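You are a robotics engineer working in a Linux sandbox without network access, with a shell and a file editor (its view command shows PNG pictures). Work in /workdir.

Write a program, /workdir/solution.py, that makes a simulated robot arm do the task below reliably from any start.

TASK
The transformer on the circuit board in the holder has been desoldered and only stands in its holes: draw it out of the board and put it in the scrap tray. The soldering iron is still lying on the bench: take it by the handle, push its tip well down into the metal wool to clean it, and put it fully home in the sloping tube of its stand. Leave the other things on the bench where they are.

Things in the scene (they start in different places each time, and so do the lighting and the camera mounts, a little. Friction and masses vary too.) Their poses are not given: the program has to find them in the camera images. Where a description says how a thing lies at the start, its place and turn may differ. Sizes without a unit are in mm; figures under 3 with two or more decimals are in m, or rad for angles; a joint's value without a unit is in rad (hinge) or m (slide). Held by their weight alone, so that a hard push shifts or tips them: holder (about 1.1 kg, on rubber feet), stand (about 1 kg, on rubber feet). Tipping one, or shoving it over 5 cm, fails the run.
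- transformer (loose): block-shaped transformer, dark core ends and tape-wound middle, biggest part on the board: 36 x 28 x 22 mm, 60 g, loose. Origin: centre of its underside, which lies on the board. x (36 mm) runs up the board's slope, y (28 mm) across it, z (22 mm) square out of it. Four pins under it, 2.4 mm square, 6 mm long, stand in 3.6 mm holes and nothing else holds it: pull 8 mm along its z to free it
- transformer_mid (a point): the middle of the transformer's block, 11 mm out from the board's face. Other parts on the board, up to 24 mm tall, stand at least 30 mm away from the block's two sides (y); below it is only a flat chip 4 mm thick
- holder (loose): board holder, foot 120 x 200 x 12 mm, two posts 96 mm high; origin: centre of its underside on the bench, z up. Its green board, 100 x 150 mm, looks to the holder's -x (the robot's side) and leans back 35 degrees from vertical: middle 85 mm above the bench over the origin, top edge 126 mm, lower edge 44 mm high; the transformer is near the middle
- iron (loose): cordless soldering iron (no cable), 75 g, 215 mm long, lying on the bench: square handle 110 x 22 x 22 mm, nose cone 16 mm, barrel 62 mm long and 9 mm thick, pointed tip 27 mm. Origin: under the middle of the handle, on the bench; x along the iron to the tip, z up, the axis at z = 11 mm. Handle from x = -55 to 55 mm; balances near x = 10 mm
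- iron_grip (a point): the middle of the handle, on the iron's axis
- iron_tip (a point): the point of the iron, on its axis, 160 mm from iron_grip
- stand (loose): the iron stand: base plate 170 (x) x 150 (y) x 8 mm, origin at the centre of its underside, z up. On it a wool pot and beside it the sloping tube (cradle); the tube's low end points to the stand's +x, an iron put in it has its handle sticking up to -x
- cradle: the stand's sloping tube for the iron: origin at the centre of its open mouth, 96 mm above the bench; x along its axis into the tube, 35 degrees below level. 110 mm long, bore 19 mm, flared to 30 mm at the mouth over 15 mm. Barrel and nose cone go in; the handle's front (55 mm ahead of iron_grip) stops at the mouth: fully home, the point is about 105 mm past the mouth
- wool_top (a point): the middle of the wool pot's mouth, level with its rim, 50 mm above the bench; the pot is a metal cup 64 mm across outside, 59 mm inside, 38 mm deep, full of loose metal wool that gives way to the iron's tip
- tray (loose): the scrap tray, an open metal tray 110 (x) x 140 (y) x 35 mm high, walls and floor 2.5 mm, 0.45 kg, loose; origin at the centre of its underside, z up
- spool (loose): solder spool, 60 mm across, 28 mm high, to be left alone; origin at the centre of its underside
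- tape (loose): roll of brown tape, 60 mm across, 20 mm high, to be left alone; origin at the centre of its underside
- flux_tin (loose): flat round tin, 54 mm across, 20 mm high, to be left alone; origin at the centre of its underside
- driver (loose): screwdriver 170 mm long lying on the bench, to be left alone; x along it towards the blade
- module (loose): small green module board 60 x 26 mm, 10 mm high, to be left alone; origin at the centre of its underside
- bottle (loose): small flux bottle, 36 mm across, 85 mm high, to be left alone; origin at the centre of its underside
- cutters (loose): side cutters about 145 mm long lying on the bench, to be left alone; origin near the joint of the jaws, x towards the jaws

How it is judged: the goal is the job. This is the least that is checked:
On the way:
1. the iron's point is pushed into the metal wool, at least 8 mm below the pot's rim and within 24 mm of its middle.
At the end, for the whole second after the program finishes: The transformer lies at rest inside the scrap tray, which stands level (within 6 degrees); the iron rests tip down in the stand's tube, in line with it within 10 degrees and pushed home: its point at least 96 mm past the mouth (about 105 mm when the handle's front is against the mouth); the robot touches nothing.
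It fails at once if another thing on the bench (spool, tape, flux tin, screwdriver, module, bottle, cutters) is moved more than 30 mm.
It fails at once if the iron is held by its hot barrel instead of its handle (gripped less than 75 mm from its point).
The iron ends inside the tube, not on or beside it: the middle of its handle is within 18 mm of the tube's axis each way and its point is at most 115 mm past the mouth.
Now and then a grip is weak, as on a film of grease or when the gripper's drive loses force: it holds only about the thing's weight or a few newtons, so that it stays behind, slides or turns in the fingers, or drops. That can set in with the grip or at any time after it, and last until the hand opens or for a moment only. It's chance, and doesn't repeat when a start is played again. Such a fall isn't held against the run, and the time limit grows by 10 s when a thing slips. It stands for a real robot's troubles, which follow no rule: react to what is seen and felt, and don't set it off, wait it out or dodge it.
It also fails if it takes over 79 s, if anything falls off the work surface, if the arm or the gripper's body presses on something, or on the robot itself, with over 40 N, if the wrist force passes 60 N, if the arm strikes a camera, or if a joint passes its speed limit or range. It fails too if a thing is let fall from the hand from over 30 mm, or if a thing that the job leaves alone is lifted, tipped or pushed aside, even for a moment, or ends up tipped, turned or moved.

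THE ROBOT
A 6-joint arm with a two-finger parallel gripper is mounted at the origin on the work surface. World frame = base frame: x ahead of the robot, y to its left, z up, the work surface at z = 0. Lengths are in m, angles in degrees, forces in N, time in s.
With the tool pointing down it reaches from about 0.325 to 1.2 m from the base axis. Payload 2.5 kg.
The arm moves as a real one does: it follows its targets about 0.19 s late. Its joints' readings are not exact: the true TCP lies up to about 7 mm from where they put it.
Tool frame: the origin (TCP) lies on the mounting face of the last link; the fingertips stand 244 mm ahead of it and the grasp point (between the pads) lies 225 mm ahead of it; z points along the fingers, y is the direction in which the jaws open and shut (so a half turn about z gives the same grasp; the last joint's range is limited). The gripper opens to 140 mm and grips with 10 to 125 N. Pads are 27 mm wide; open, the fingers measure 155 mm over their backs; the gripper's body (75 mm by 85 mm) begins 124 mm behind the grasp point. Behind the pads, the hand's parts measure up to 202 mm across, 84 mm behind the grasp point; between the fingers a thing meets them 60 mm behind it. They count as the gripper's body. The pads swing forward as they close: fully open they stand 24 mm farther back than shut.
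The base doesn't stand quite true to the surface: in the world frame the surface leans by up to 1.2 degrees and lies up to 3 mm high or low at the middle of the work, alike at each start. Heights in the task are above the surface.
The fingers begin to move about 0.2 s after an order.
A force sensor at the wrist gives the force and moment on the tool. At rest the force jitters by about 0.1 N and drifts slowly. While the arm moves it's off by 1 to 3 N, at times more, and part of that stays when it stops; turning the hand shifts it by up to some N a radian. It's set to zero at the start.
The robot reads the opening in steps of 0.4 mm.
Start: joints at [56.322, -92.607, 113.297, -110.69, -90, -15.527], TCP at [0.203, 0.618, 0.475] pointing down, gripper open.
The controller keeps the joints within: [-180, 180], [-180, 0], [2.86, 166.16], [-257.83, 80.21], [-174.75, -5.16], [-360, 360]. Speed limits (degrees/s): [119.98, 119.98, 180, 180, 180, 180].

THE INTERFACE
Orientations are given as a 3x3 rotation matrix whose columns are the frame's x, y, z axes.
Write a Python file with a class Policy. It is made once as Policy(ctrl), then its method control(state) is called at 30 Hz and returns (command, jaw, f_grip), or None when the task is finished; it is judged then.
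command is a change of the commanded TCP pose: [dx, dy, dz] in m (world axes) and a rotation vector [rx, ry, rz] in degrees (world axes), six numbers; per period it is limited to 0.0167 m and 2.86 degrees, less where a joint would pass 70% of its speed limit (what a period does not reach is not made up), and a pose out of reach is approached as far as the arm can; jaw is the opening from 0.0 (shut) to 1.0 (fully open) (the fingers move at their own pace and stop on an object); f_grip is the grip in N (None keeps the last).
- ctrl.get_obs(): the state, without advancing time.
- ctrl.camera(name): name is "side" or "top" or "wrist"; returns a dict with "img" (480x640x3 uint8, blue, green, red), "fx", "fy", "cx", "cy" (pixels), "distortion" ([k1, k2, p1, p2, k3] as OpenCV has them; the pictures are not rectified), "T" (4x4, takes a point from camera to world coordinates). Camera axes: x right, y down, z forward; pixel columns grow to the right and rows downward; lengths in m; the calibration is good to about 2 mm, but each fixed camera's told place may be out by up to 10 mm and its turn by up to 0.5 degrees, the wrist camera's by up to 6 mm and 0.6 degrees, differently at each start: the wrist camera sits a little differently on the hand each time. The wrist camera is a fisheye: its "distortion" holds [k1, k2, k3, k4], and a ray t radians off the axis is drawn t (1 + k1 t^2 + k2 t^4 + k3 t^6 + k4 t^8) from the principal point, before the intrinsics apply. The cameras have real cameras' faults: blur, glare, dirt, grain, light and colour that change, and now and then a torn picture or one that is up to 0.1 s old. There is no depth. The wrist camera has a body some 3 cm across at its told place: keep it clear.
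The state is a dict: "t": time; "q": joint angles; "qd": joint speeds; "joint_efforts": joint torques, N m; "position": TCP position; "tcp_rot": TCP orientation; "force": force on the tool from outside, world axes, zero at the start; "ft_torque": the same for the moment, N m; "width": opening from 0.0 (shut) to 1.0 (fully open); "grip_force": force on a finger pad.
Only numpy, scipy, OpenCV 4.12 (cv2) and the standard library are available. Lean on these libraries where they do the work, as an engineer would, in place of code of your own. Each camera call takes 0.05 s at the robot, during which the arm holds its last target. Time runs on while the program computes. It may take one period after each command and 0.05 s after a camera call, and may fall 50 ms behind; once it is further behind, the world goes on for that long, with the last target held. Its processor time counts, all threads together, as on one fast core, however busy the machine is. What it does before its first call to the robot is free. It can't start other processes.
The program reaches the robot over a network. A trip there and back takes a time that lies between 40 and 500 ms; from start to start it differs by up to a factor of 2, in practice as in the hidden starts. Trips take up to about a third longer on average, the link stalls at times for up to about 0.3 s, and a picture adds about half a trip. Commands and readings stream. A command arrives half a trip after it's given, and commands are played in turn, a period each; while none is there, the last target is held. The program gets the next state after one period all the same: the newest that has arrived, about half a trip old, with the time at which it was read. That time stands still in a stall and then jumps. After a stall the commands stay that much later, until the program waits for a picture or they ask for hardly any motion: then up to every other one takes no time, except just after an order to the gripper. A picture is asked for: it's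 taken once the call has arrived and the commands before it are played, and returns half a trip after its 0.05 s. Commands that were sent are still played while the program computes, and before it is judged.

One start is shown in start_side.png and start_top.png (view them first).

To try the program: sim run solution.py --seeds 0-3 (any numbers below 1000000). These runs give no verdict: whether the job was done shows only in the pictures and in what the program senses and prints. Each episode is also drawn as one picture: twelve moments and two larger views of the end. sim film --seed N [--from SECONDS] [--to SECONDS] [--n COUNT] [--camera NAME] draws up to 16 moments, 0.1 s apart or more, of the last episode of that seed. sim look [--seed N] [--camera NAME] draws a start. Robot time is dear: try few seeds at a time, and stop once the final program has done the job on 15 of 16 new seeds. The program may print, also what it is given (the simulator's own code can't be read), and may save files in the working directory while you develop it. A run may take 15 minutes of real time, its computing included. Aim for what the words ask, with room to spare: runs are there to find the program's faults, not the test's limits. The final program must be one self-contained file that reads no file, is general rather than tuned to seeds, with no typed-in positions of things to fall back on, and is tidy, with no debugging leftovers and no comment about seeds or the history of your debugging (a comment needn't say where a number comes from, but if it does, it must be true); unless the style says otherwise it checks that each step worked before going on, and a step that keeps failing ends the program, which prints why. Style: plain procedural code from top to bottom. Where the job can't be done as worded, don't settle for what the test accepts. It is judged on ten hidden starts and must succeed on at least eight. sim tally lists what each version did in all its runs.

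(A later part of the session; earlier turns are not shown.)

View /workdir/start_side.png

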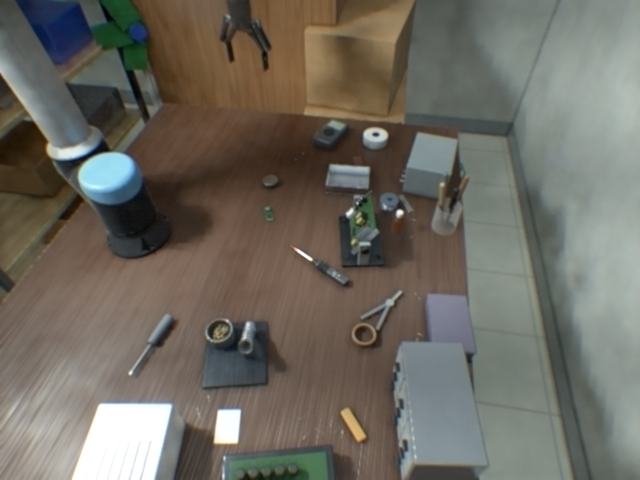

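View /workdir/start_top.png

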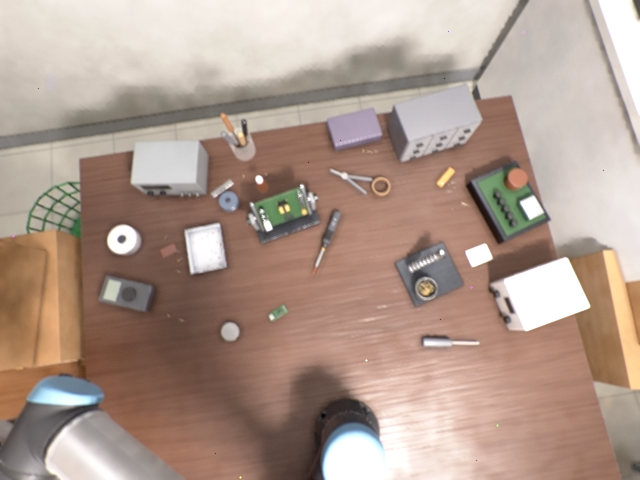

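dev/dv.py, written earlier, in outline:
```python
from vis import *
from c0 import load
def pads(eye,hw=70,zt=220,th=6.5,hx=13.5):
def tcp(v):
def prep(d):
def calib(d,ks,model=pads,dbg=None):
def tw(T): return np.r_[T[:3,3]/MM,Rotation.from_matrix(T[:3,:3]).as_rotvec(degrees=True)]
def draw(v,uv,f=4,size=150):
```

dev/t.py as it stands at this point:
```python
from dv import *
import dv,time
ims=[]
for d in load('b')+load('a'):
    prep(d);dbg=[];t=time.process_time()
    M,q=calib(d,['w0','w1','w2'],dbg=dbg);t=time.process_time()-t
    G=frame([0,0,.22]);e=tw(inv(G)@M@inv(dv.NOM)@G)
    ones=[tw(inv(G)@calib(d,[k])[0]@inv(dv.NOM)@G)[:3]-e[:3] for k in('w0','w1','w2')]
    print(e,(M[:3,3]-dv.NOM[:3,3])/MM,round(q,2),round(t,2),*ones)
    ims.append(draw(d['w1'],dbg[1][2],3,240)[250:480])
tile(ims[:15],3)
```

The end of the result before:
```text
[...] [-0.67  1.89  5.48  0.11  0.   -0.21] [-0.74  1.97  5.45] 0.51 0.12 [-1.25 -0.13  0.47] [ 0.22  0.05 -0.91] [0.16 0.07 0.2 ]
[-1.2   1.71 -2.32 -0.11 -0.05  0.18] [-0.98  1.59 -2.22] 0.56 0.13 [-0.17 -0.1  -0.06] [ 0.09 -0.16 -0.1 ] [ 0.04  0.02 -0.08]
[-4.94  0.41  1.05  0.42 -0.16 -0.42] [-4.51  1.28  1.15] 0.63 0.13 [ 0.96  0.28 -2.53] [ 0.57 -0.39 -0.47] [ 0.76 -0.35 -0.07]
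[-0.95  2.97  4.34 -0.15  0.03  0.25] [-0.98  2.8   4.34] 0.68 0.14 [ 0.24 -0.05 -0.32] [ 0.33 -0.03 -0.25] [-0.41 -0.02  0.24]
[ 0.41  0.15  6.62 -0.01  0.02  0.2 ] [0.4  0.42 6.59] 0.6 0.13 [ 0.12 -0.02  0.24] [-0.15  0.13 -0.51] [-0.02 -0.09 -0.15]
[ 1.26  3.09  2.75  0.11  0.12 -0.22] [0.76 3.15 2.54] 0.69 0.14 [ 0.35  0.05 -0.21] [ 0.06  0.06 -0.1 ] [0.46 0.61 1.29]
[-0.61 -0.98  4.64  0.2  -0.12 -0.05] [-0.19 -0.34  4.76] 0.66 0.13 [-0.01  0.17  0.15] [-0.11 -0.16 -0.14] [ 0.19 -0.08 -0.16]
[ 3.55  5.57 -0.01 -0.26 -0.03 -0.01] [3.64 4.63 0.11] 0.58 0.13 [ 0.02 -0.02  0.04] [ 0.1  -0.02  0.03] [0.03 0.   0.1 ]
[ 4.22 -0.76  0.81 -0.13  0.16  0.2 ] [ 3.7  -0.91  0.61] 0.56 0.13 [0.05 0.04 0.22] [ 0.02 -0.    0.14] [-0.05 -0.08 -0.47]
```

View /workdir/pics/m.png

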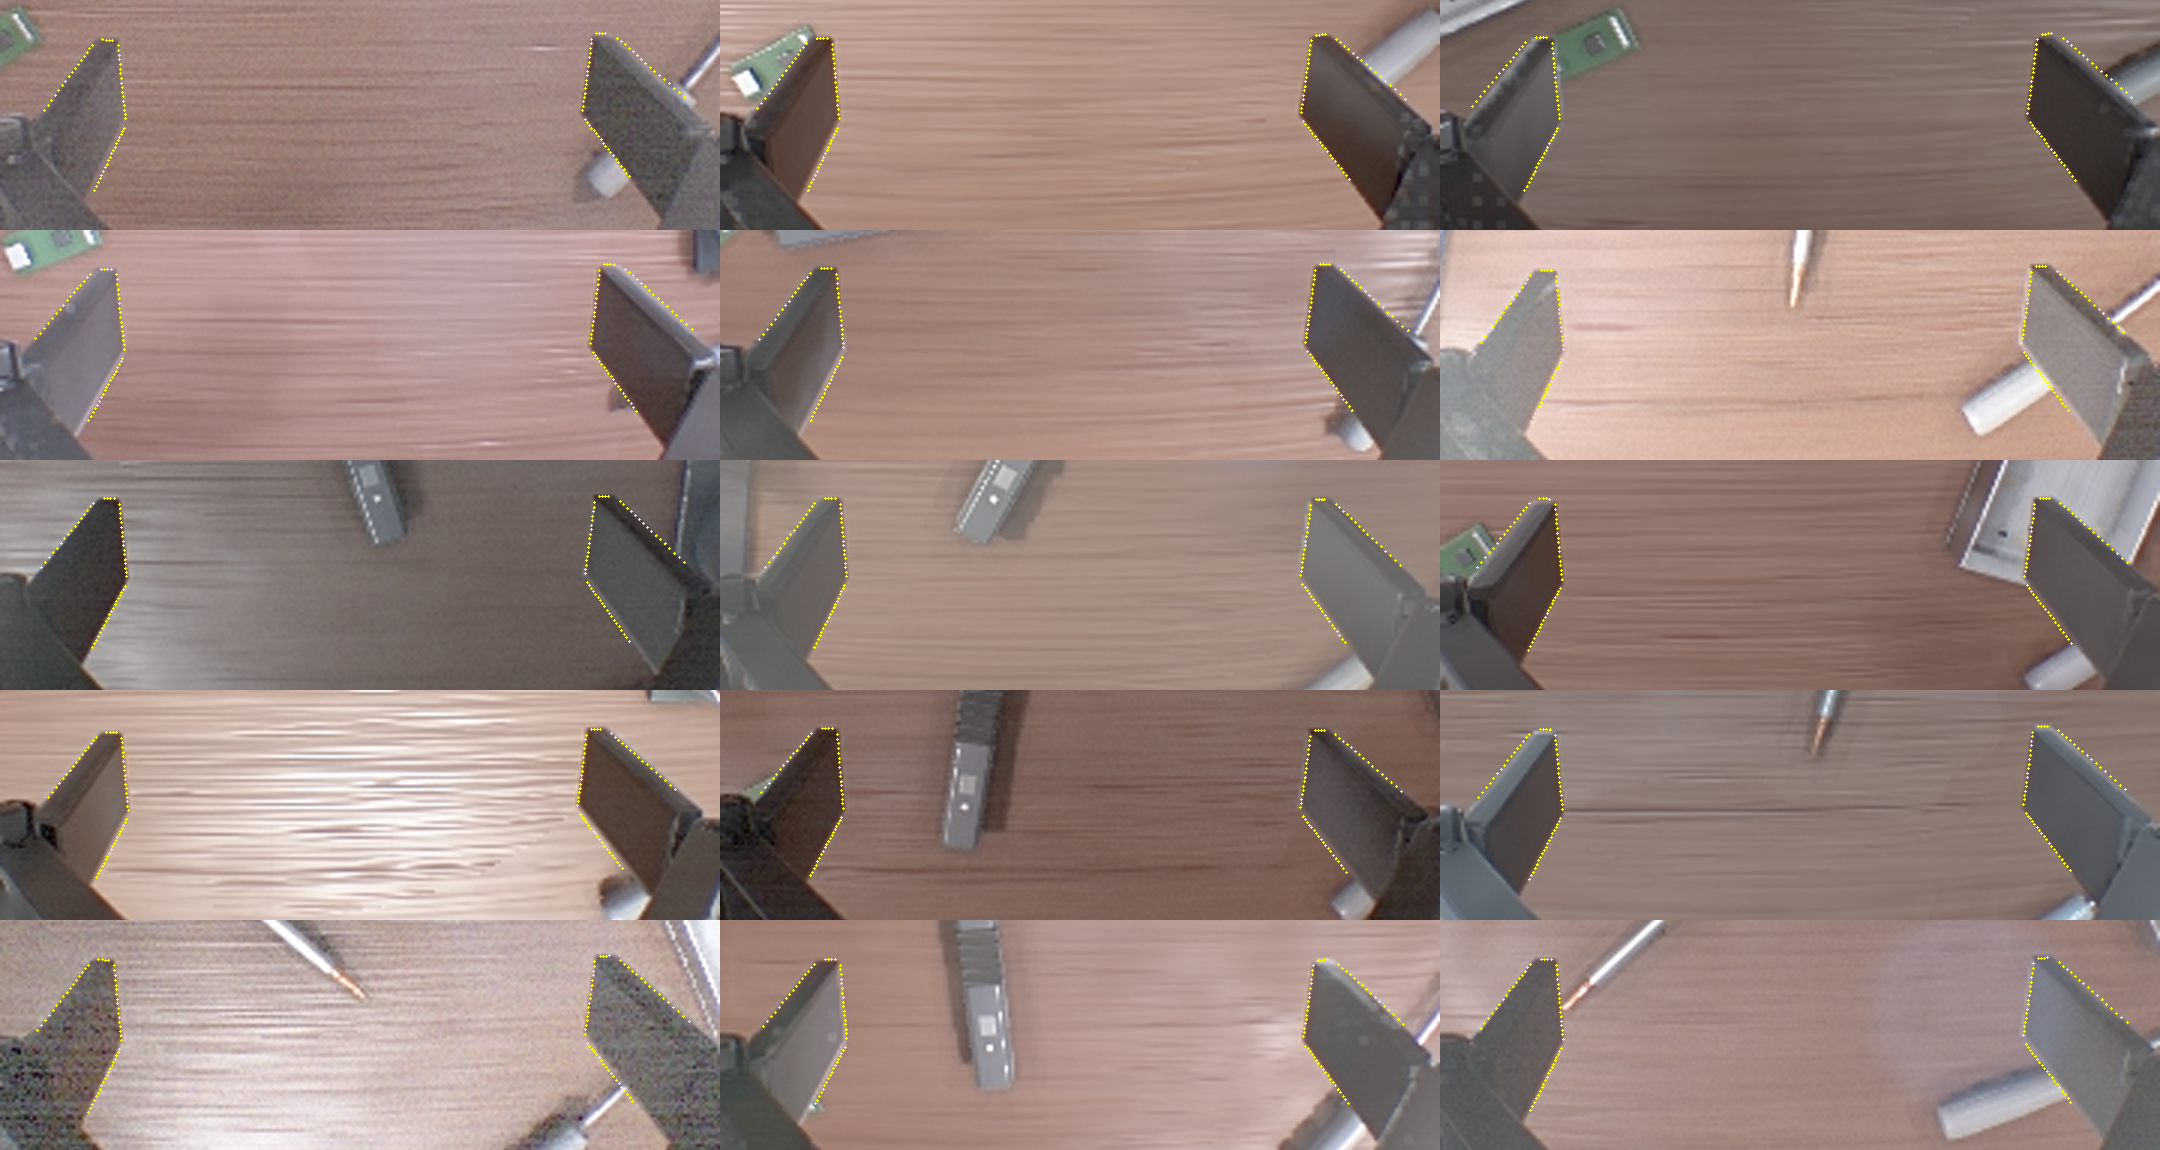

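```bash
cd /workdir/dev; cat > padfit.py <<'E'
from dv import *
import dv,vis
D=load('b')+load('a')
for d in D: prep(d)
NOM=dv.NOM;C=frame(NOM[:3,3])
names='dy dz hx ylow xout yout0 yout1 hx2 hx3'.split()
def padm(p,w):
    dy,dz,hx,ylow,xout,y0,y1,hx2,hx3=p
    zt=244-100*(np.cos(np.radians(2.8))-np.sqrt(1-(w/200-.0488)**2))+dz;E=[]
    for s in(-1,1):
        y=w/2+dy
        E+=[line([-12,s*y,zt],[12,s*y,zt],gap=1.5),line([-hx,s*y,zt-2],[-hx,s*(y+ylow),zt-40],gap=2),line([hx2,s*(y+y0),zt-3],[hx2,s*(y+y1),zt-50],gap=3),line([hx2,s*(y+1),zt],[hx2,s*(y+4),zt],gap=1)]
    return np.vstack(E)
p=np.array([0,0,13.5,0,0,5,5,13.5,0.])
Ms=[calib(d,['w0','w1','w2'])[0] for d in D]
def M_of(x): return C@twist(np.r_[x[:3]*MM,np.radians(x[3:])])@inv(C)@NOM
X=np.array([tw(inv(C)@M@inv(NOM)@C) for M in Ms])
for it in range(5):
    obs=[]
    for i,d in enumerate(D):
        for k in ['w0','w1','w2']+(['s0','s1','h0','i0','i1','h2'] if 'i0' in d else []):
            w=d[k]['st']['width']*140; v=dict(d[k],T=M_of(X[i]))
            R,J,uv,n=responses(v,np.eye(4),lambda e:padm(p,w),2)
            if len(R)!=len(padm(p,w)): continue
            rows=np.arange(len(R));kk=1+R[:,1:-1].argmax(1);a,b,c=R[rows,kk-1],R[rows,kk],R[rows,kk+1]
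            off=(kk+np.clip(.5*(a-c)/np.minimum(a-2*b+c,-1e-6),-1,1))/2-2
            obs.append((i,v,w,uv+off[:,None]*n,n,b*(b>=np.maximum(a,c))))
    def res(z):
        p=z[:9];X=z[9:].reshape(-1,6);r=[]
        for i,v,w,uv,n,wt in obs:
            e=((project(dict(v,T=M_of(X[i])),padm(p,w)[:,:3]*MM)-uv)*n).sum(1)
            r.append(np.sign(e)*np.sqrt(wt*.36*np.log1p((e/.6)**2)))
        return np.r_[np.concatenate(r),(X/[3,3,3,.25,.25,.25]).ravel(),(p-[0,0,13.5,0,0,5,5,13.5,0])/3]
    z=optimize.least_squares(res,np.r_[p,X.ravel()],max_nfev=6,diff_step=None).x;p=z[:9];X=z[9:].reshape(-1,6)
    print(dict(zip(names,p.round(2))),X.mean(0),X.std(0))
print(X)
for wsel in (140,52):
  r=[(((project(dict(v,T=M_of(X[i])),padm(p,w)[:,:3]*MM)-uv)*n).sum(1),wt) for i,v,w,uv,n,wt in obs if abs(w-wsel)<5]
  e=np.array([a for a,b in r]);print(wsel,len(e),np.median(e,0))
E
time python3 padfit.py
```

```text
{'dy': np.float64(0.31), 'dz': np.float64(-2.43), 'hx': np.float64(13.3), 'ylow': np.float64(-0.21), 'xout': np.float64(0.0), 'yout0': np.float64(6.17), 'yout1': np.float64(6.22), 'hx2': np.float64(12.17), 'hx3': np.float64(0.0)} [ 0.14  1.63  0.14 -0.03 -0.04 -0.05] [2.19 2.14 2.5  0.16 0.09 0.15]
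{'dy': np.float64(0.47), 'dz': np.float64(-1.96), 'hx': np.float64(13.46), 'ylow': np.float64(-0.21), 'xout': np.float64(-0.0), 'yout0': np.float64(6.44), 'yout1': np.float64(6.46), 'hx2': np.float64(11.71), 'hx3': np.float64(0.0)} [ 0.1   1.61  0.12 -0.03 -0.06 -0.04] [2.21 2.16 2.48 0.16 0.1  0.15]
{'dy': np.float64(0.5), 'dz': np.float64(-1.89), 'hx': np.float64(13.49), 'ylow': np.float64(-0.21), 'xout': np.float64(0.0), 'yout0': np.float64(6.45), 'yout1': np.float64(6.47), 'hx2': np.float64(11.68), 'hx3': np.float64(0.0)} [ 0.1   1.61  0.11 -0.03 -0.06 -0.04] [2.2  2.16 2.48 0.16 0.1  0.15]
{'dy': np.float64(0.5), 'dz': np.float64(-1.88), 'hx': np.float64(13.49), 'ylow': np.float64(-0.21), 'xout': np.float64(-0.0), 'yout0': np.float64(6.45), 'yout1': np.float64(6.46), 'hx2': np.float64(11.68), 'hx3': np.float64(0.0)} [ 0.1   1.61  0.11 -0.03 -0.06 -0.04] [2.21 2.17 2.48 0.16 0.1  0.15]
{'dy': np.float64(0.51), 'dz': np.float64(-1.88), 'hx': np.float64(13.5), 'ylow': np.float64(-0.21), 'xout': np.float64(-0.0), 'yout0': np.float64(6.45), 'yout1': np.float64(6.46), 'hx2': np.float64(11.68), 'hx3': np.float64(-0.0)} [ 0.1   1.61  0.11 -0.03 -0.06 -0.04] [2.21 2.16 2.48 0.16 0.1  0.16]
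[[ 1.79 -0.08  0.27 -0.19 -0.13 -0.03]
 [-0.26 -1.    1.99  0.23 -0.32 -0.06]
 [-2.66  1.93  3.03 -0.14 -0.15 -0.14]
 [-1.28  6.34  2.75 -0.24 -0.01 -0.12]
 [ 1.89  2.71  2.09  0.11  0.06 -0.15]
 [ 2.14 -0.37  1.16 -0.14  0.02  0.1 ]
 [ 1.25  5.15  0.06 -0.18 -0.01  0.11]
 [ 3.22  0.62 -1.38  0.16 -0.04 -0.23]
 [-1.28  1.38  2.06 -0.14 -0.02  0.13]
 [-2.11  1.32 -5.68 -0.15 -0.11  0.23]
 [-4.71  0.22 -2.58  0.15 -0.2  -0.27]
 [-1.15  2.62  0.84 -0.07  0.05 -0.01]
 [-0.83 -0.19  3.2  -0.12 -0.01  0.21]
 [ 0.79  2.98 -1.04  0.1   0.05 -0.26]
 [-1.13 -1.05  1.27  0.08 -0.13 -0.12]
 [ 2.38  4.89 -3.36 -0.21 -0.06  0.1 ]
 [ 3.61 -0.06 -2.8   0.23 -0.03 -0.16]]
140 66 [ 0.    0.03  0.01 -0.01 -0.04 -0.06 -0.02 -0.01  0.02  0.02  0.03  0.07  0.1   0.15  0.14  0.15 -0.02 -0.01  0.02  0.01  0.01 -0.02 -0.03 -0.05 -0.06 -0.06 -0.06 -0.08 -0.08 -0.07 -0.07 -0.09 -0.11
 -0.1  -0.11  0.19  0.12  0.11  0.09  0.09  0.07  0.09  0.1   0.08  0.08  0.1   0.11  0.12  0.15  0.15  0.06 -0.1  -0.08 -0.1  -0.12 -0.05 -0.03 -0.02 -0.03 -0.02 -0.02 -0.01 -0.02 -0.04 -0.01 -0.
 -0.02 -0.05 -0.04 -0.04  0.04 -0.08 -0.09 -0.1  -0.06 -0.09 -0.11 -0.08 -0.07 -0.09 -0.05 -0.05 -0.08 -0.02 -0.05 -0.02  0.03  0.01  0.02 -0.13 -0.13 -0.15 -0.12 -0.19 -0.16 -0.11 -0.13 -0.15 -0.13
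 -0.08 -0.06 -0.06 -0.01  0.02  0.09  0.4   0.41  0.38]
52 15 [-0.55 -0.47 -0.   -0.05 -0.18 -0.25 -0.39  0.09  0.63  1.15  0.56  0.72  0.37  0.1  -0.08 -0.12  0.5   0.48  0.49  0.5   0.51  0.49  0.48  0.44  0.48  0.45  0.44  0.44  0.47  0.47  0.47  0.46  0.45
  0.42  0.39 -0.32 -0.36 -0.33 -0.37 -0.37 -0.42 -0.4  -0.42 -0.38 -0.37 -0.38 -0.36 -0.35 -0.35 -0.35 -0.21 -0.08 -0.09 -0.12  0.04  0.07  0.04  0.03  0.05  0.07  0.09  0.07  0.17  0.23  0.04  0.04
  0.1   0.13  0.09 -0.   -0.03 -0.12 -0.14 -0.18 -0.18 -0.11 -0.08 -0.11 -0.11 -0.04 -0.02  0.01  0.02  0.07  0.11  0.08  0.04  0.06  0.06  0.16  0.35  0.4   0.45  0.44  0.28  0.31  0.42  0.34  0.34
  0.34  0.36  0.4   0.42  0.32  0.56  0.32  0.34  0.34]

real	1m3.076s
user	1m22.573s
sys	0m0.380s
```

```bash
cd /workdir/dev; cat >> dv.py <<'E'
def pads(eye):
    E=[]
    for s in(-1,1):
        E+=[line([-12,s*70.5,218],[12,s*70.5,218],gap=1.5),line([-13.5,s*70.5,216],[-13.5,s*70.3,178],gap=2),line([11.7,s*77,215],[11.7,s*77,168]),line([11.7,s*71.5,218],[11.7,s*74.5,218],gap=1)]
    return np.vstack(E)
def hand_balls(T,w):
    tip=244-24*(w/140)**2
    B=[[x,s*(w/2+4),z,11] for s in(-1,1) for x in(-7,7) for z in np.arange(tip-8,tip-70,-14)]
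    B+=[[0,y,z,r] for z,r in((tip-80,24),(tip-120,40)) for y in np.linspace(-1,1,9)*(w/2+40)]
    B=np.array(B)*MM
    return np.c_[apply(T,B[:,:3]),B[:,3]]
def ready(d):
    ks=prep(d);M,q=calib(d,['w0','w1','w2'],pads)
    for k in ks:
        F=d[k]['T']@inv(NOM);d[k]['T']=F@M;d[k]['F']=F;d[k]['balls']=hand_balls(F,d[k]['st']['width']*140)
def start(d,n):
    x,y,a,_=d['r'][n][0];return frame([x,y,0],np.degrees(a))
def ortho(v,T,x0,x1,y0,y1,z,f=4):
    xs=np.arange(x1,x0,-1/f);ys=np.arange(y1,y0,-1/f)
    G=np.stack(np.broadcast_arrays(xs[:,None],ys[None],z),-1)*MM
    im=cv2.remap((255*(v['img']/255)**.7).astype('u1'),project(v,apply(T,G)).astype('f4'),None,cv2.INTER_CUBIC)
    for x in range(int(x0/10)*10,x1,10): cv2.line(im,(0,int((x1-x)*f)),(8 if x else 25,int((x1-x)*f)),(0,255,255))
    for y in range(int(y0/10)*10,y1,10): cv2.line(im,(int((y1-y)*f),0),(int((y1-y)*f),8 if y else 25),(0,255,255))
    return im
E
cat > t.py <<'E'
from dv import *
ims=[];im2=[]
BOARD=frame([0,0,.085],0,-55)
for d in load('b'):
    ready(d)
    T,q=fit(lambda e:box(e,[-85,-75,0],[85,75,8],5),[d[k] for k in('s0','s2','s3')],start(d,'stand'),[5,5,4,.7,.7,2])
    P,q1=fit(lambda e:placed(frame(pitch=90),ring(0,30.75,RIDGE)),[d[k] for k in('s0','s2','s3')],T@frame([.04,.038,.05]),[5,5,2,.01,.01,.01])
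    print('stand',tw(T),q,'pot',tw(inv(T)@P)[:3],q1)
    ims.append(ortho(d['s2'],T@frame([-.04,-.035,.096],0,35),-20,130,-35,35,12))
    ims.append(ortho(d['s0'],T,-90,60,-70,0,96))
    T,q=fit(lambda e:np.vstack([box(e,[-60,-100,0],[60,100,12],5)]),[d[k] for k in('h0','w1','w0','w2')],start(d,'holder'),[5,5,4,.7,.7,2])
    print('holder',tw(T),q)
    im2.append(ortho(d['h1'],T@BOARD,-65,65,-105,105,0,3))
    im2.append(ortho(d['h0'],T@BOARD,-65,65,-105,105,0,3))
    im2.append(ortho(d['h2'],T@BOARD,-25,40,-57,48,22,6))
tile(ims,5);tile(im2,3,'m2')
E
python3 t.py
```

View /workdir/pics/m.png

View /workdir/pics/m2.png

```text
stand [ 514.83 -274.59   -7.35    0.94   -1.19   76.02] 0.6216814159292036 pot [42.57 35.69 53.21] 0.8421052631578947
holder [679.59 -79.35  -1.08   0.41  -0.11  20.  ] 0.4
stand [ 619.54 -210.63   -6.65    0.51   -0.79  100.41] 0.5025906735751295 pot [40.37 36.48 52.18] 0.7149122807017544
holder [652.96 132.61  -0.23   0.01  -0.45  -2.88] 0.3766404199475066
stand [ 619.25 -249.5    -9.6     0.57   -0.56   91.19] 0.4665071770334928 pot [40.5  36.02 55.05] 0.8245614035087719
holder [704.92  85.51  -1.7   -0.06  -0.4  -24.46] 0.29362880886426596
stand [ 457.68 -290.67   -9.46    0.79   -1.05  100.95] 0.5730088495575221 pot [41.92 36.21 53.59] 0.8070175438596491
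holder [629.84 147.71  -2.65   0.06  -0.16  -5.27] 0.3144736842105263
stand [ 405.76 -357.98   -8.68   -0.27    0.68   96.82] 0.5645933014354066 pot [38.08 38.86 52.88] 0.8421052631578947
holder [544.85  89.26  -1.42   0.48   0.52   3.  ] 0.4540983606557377
```

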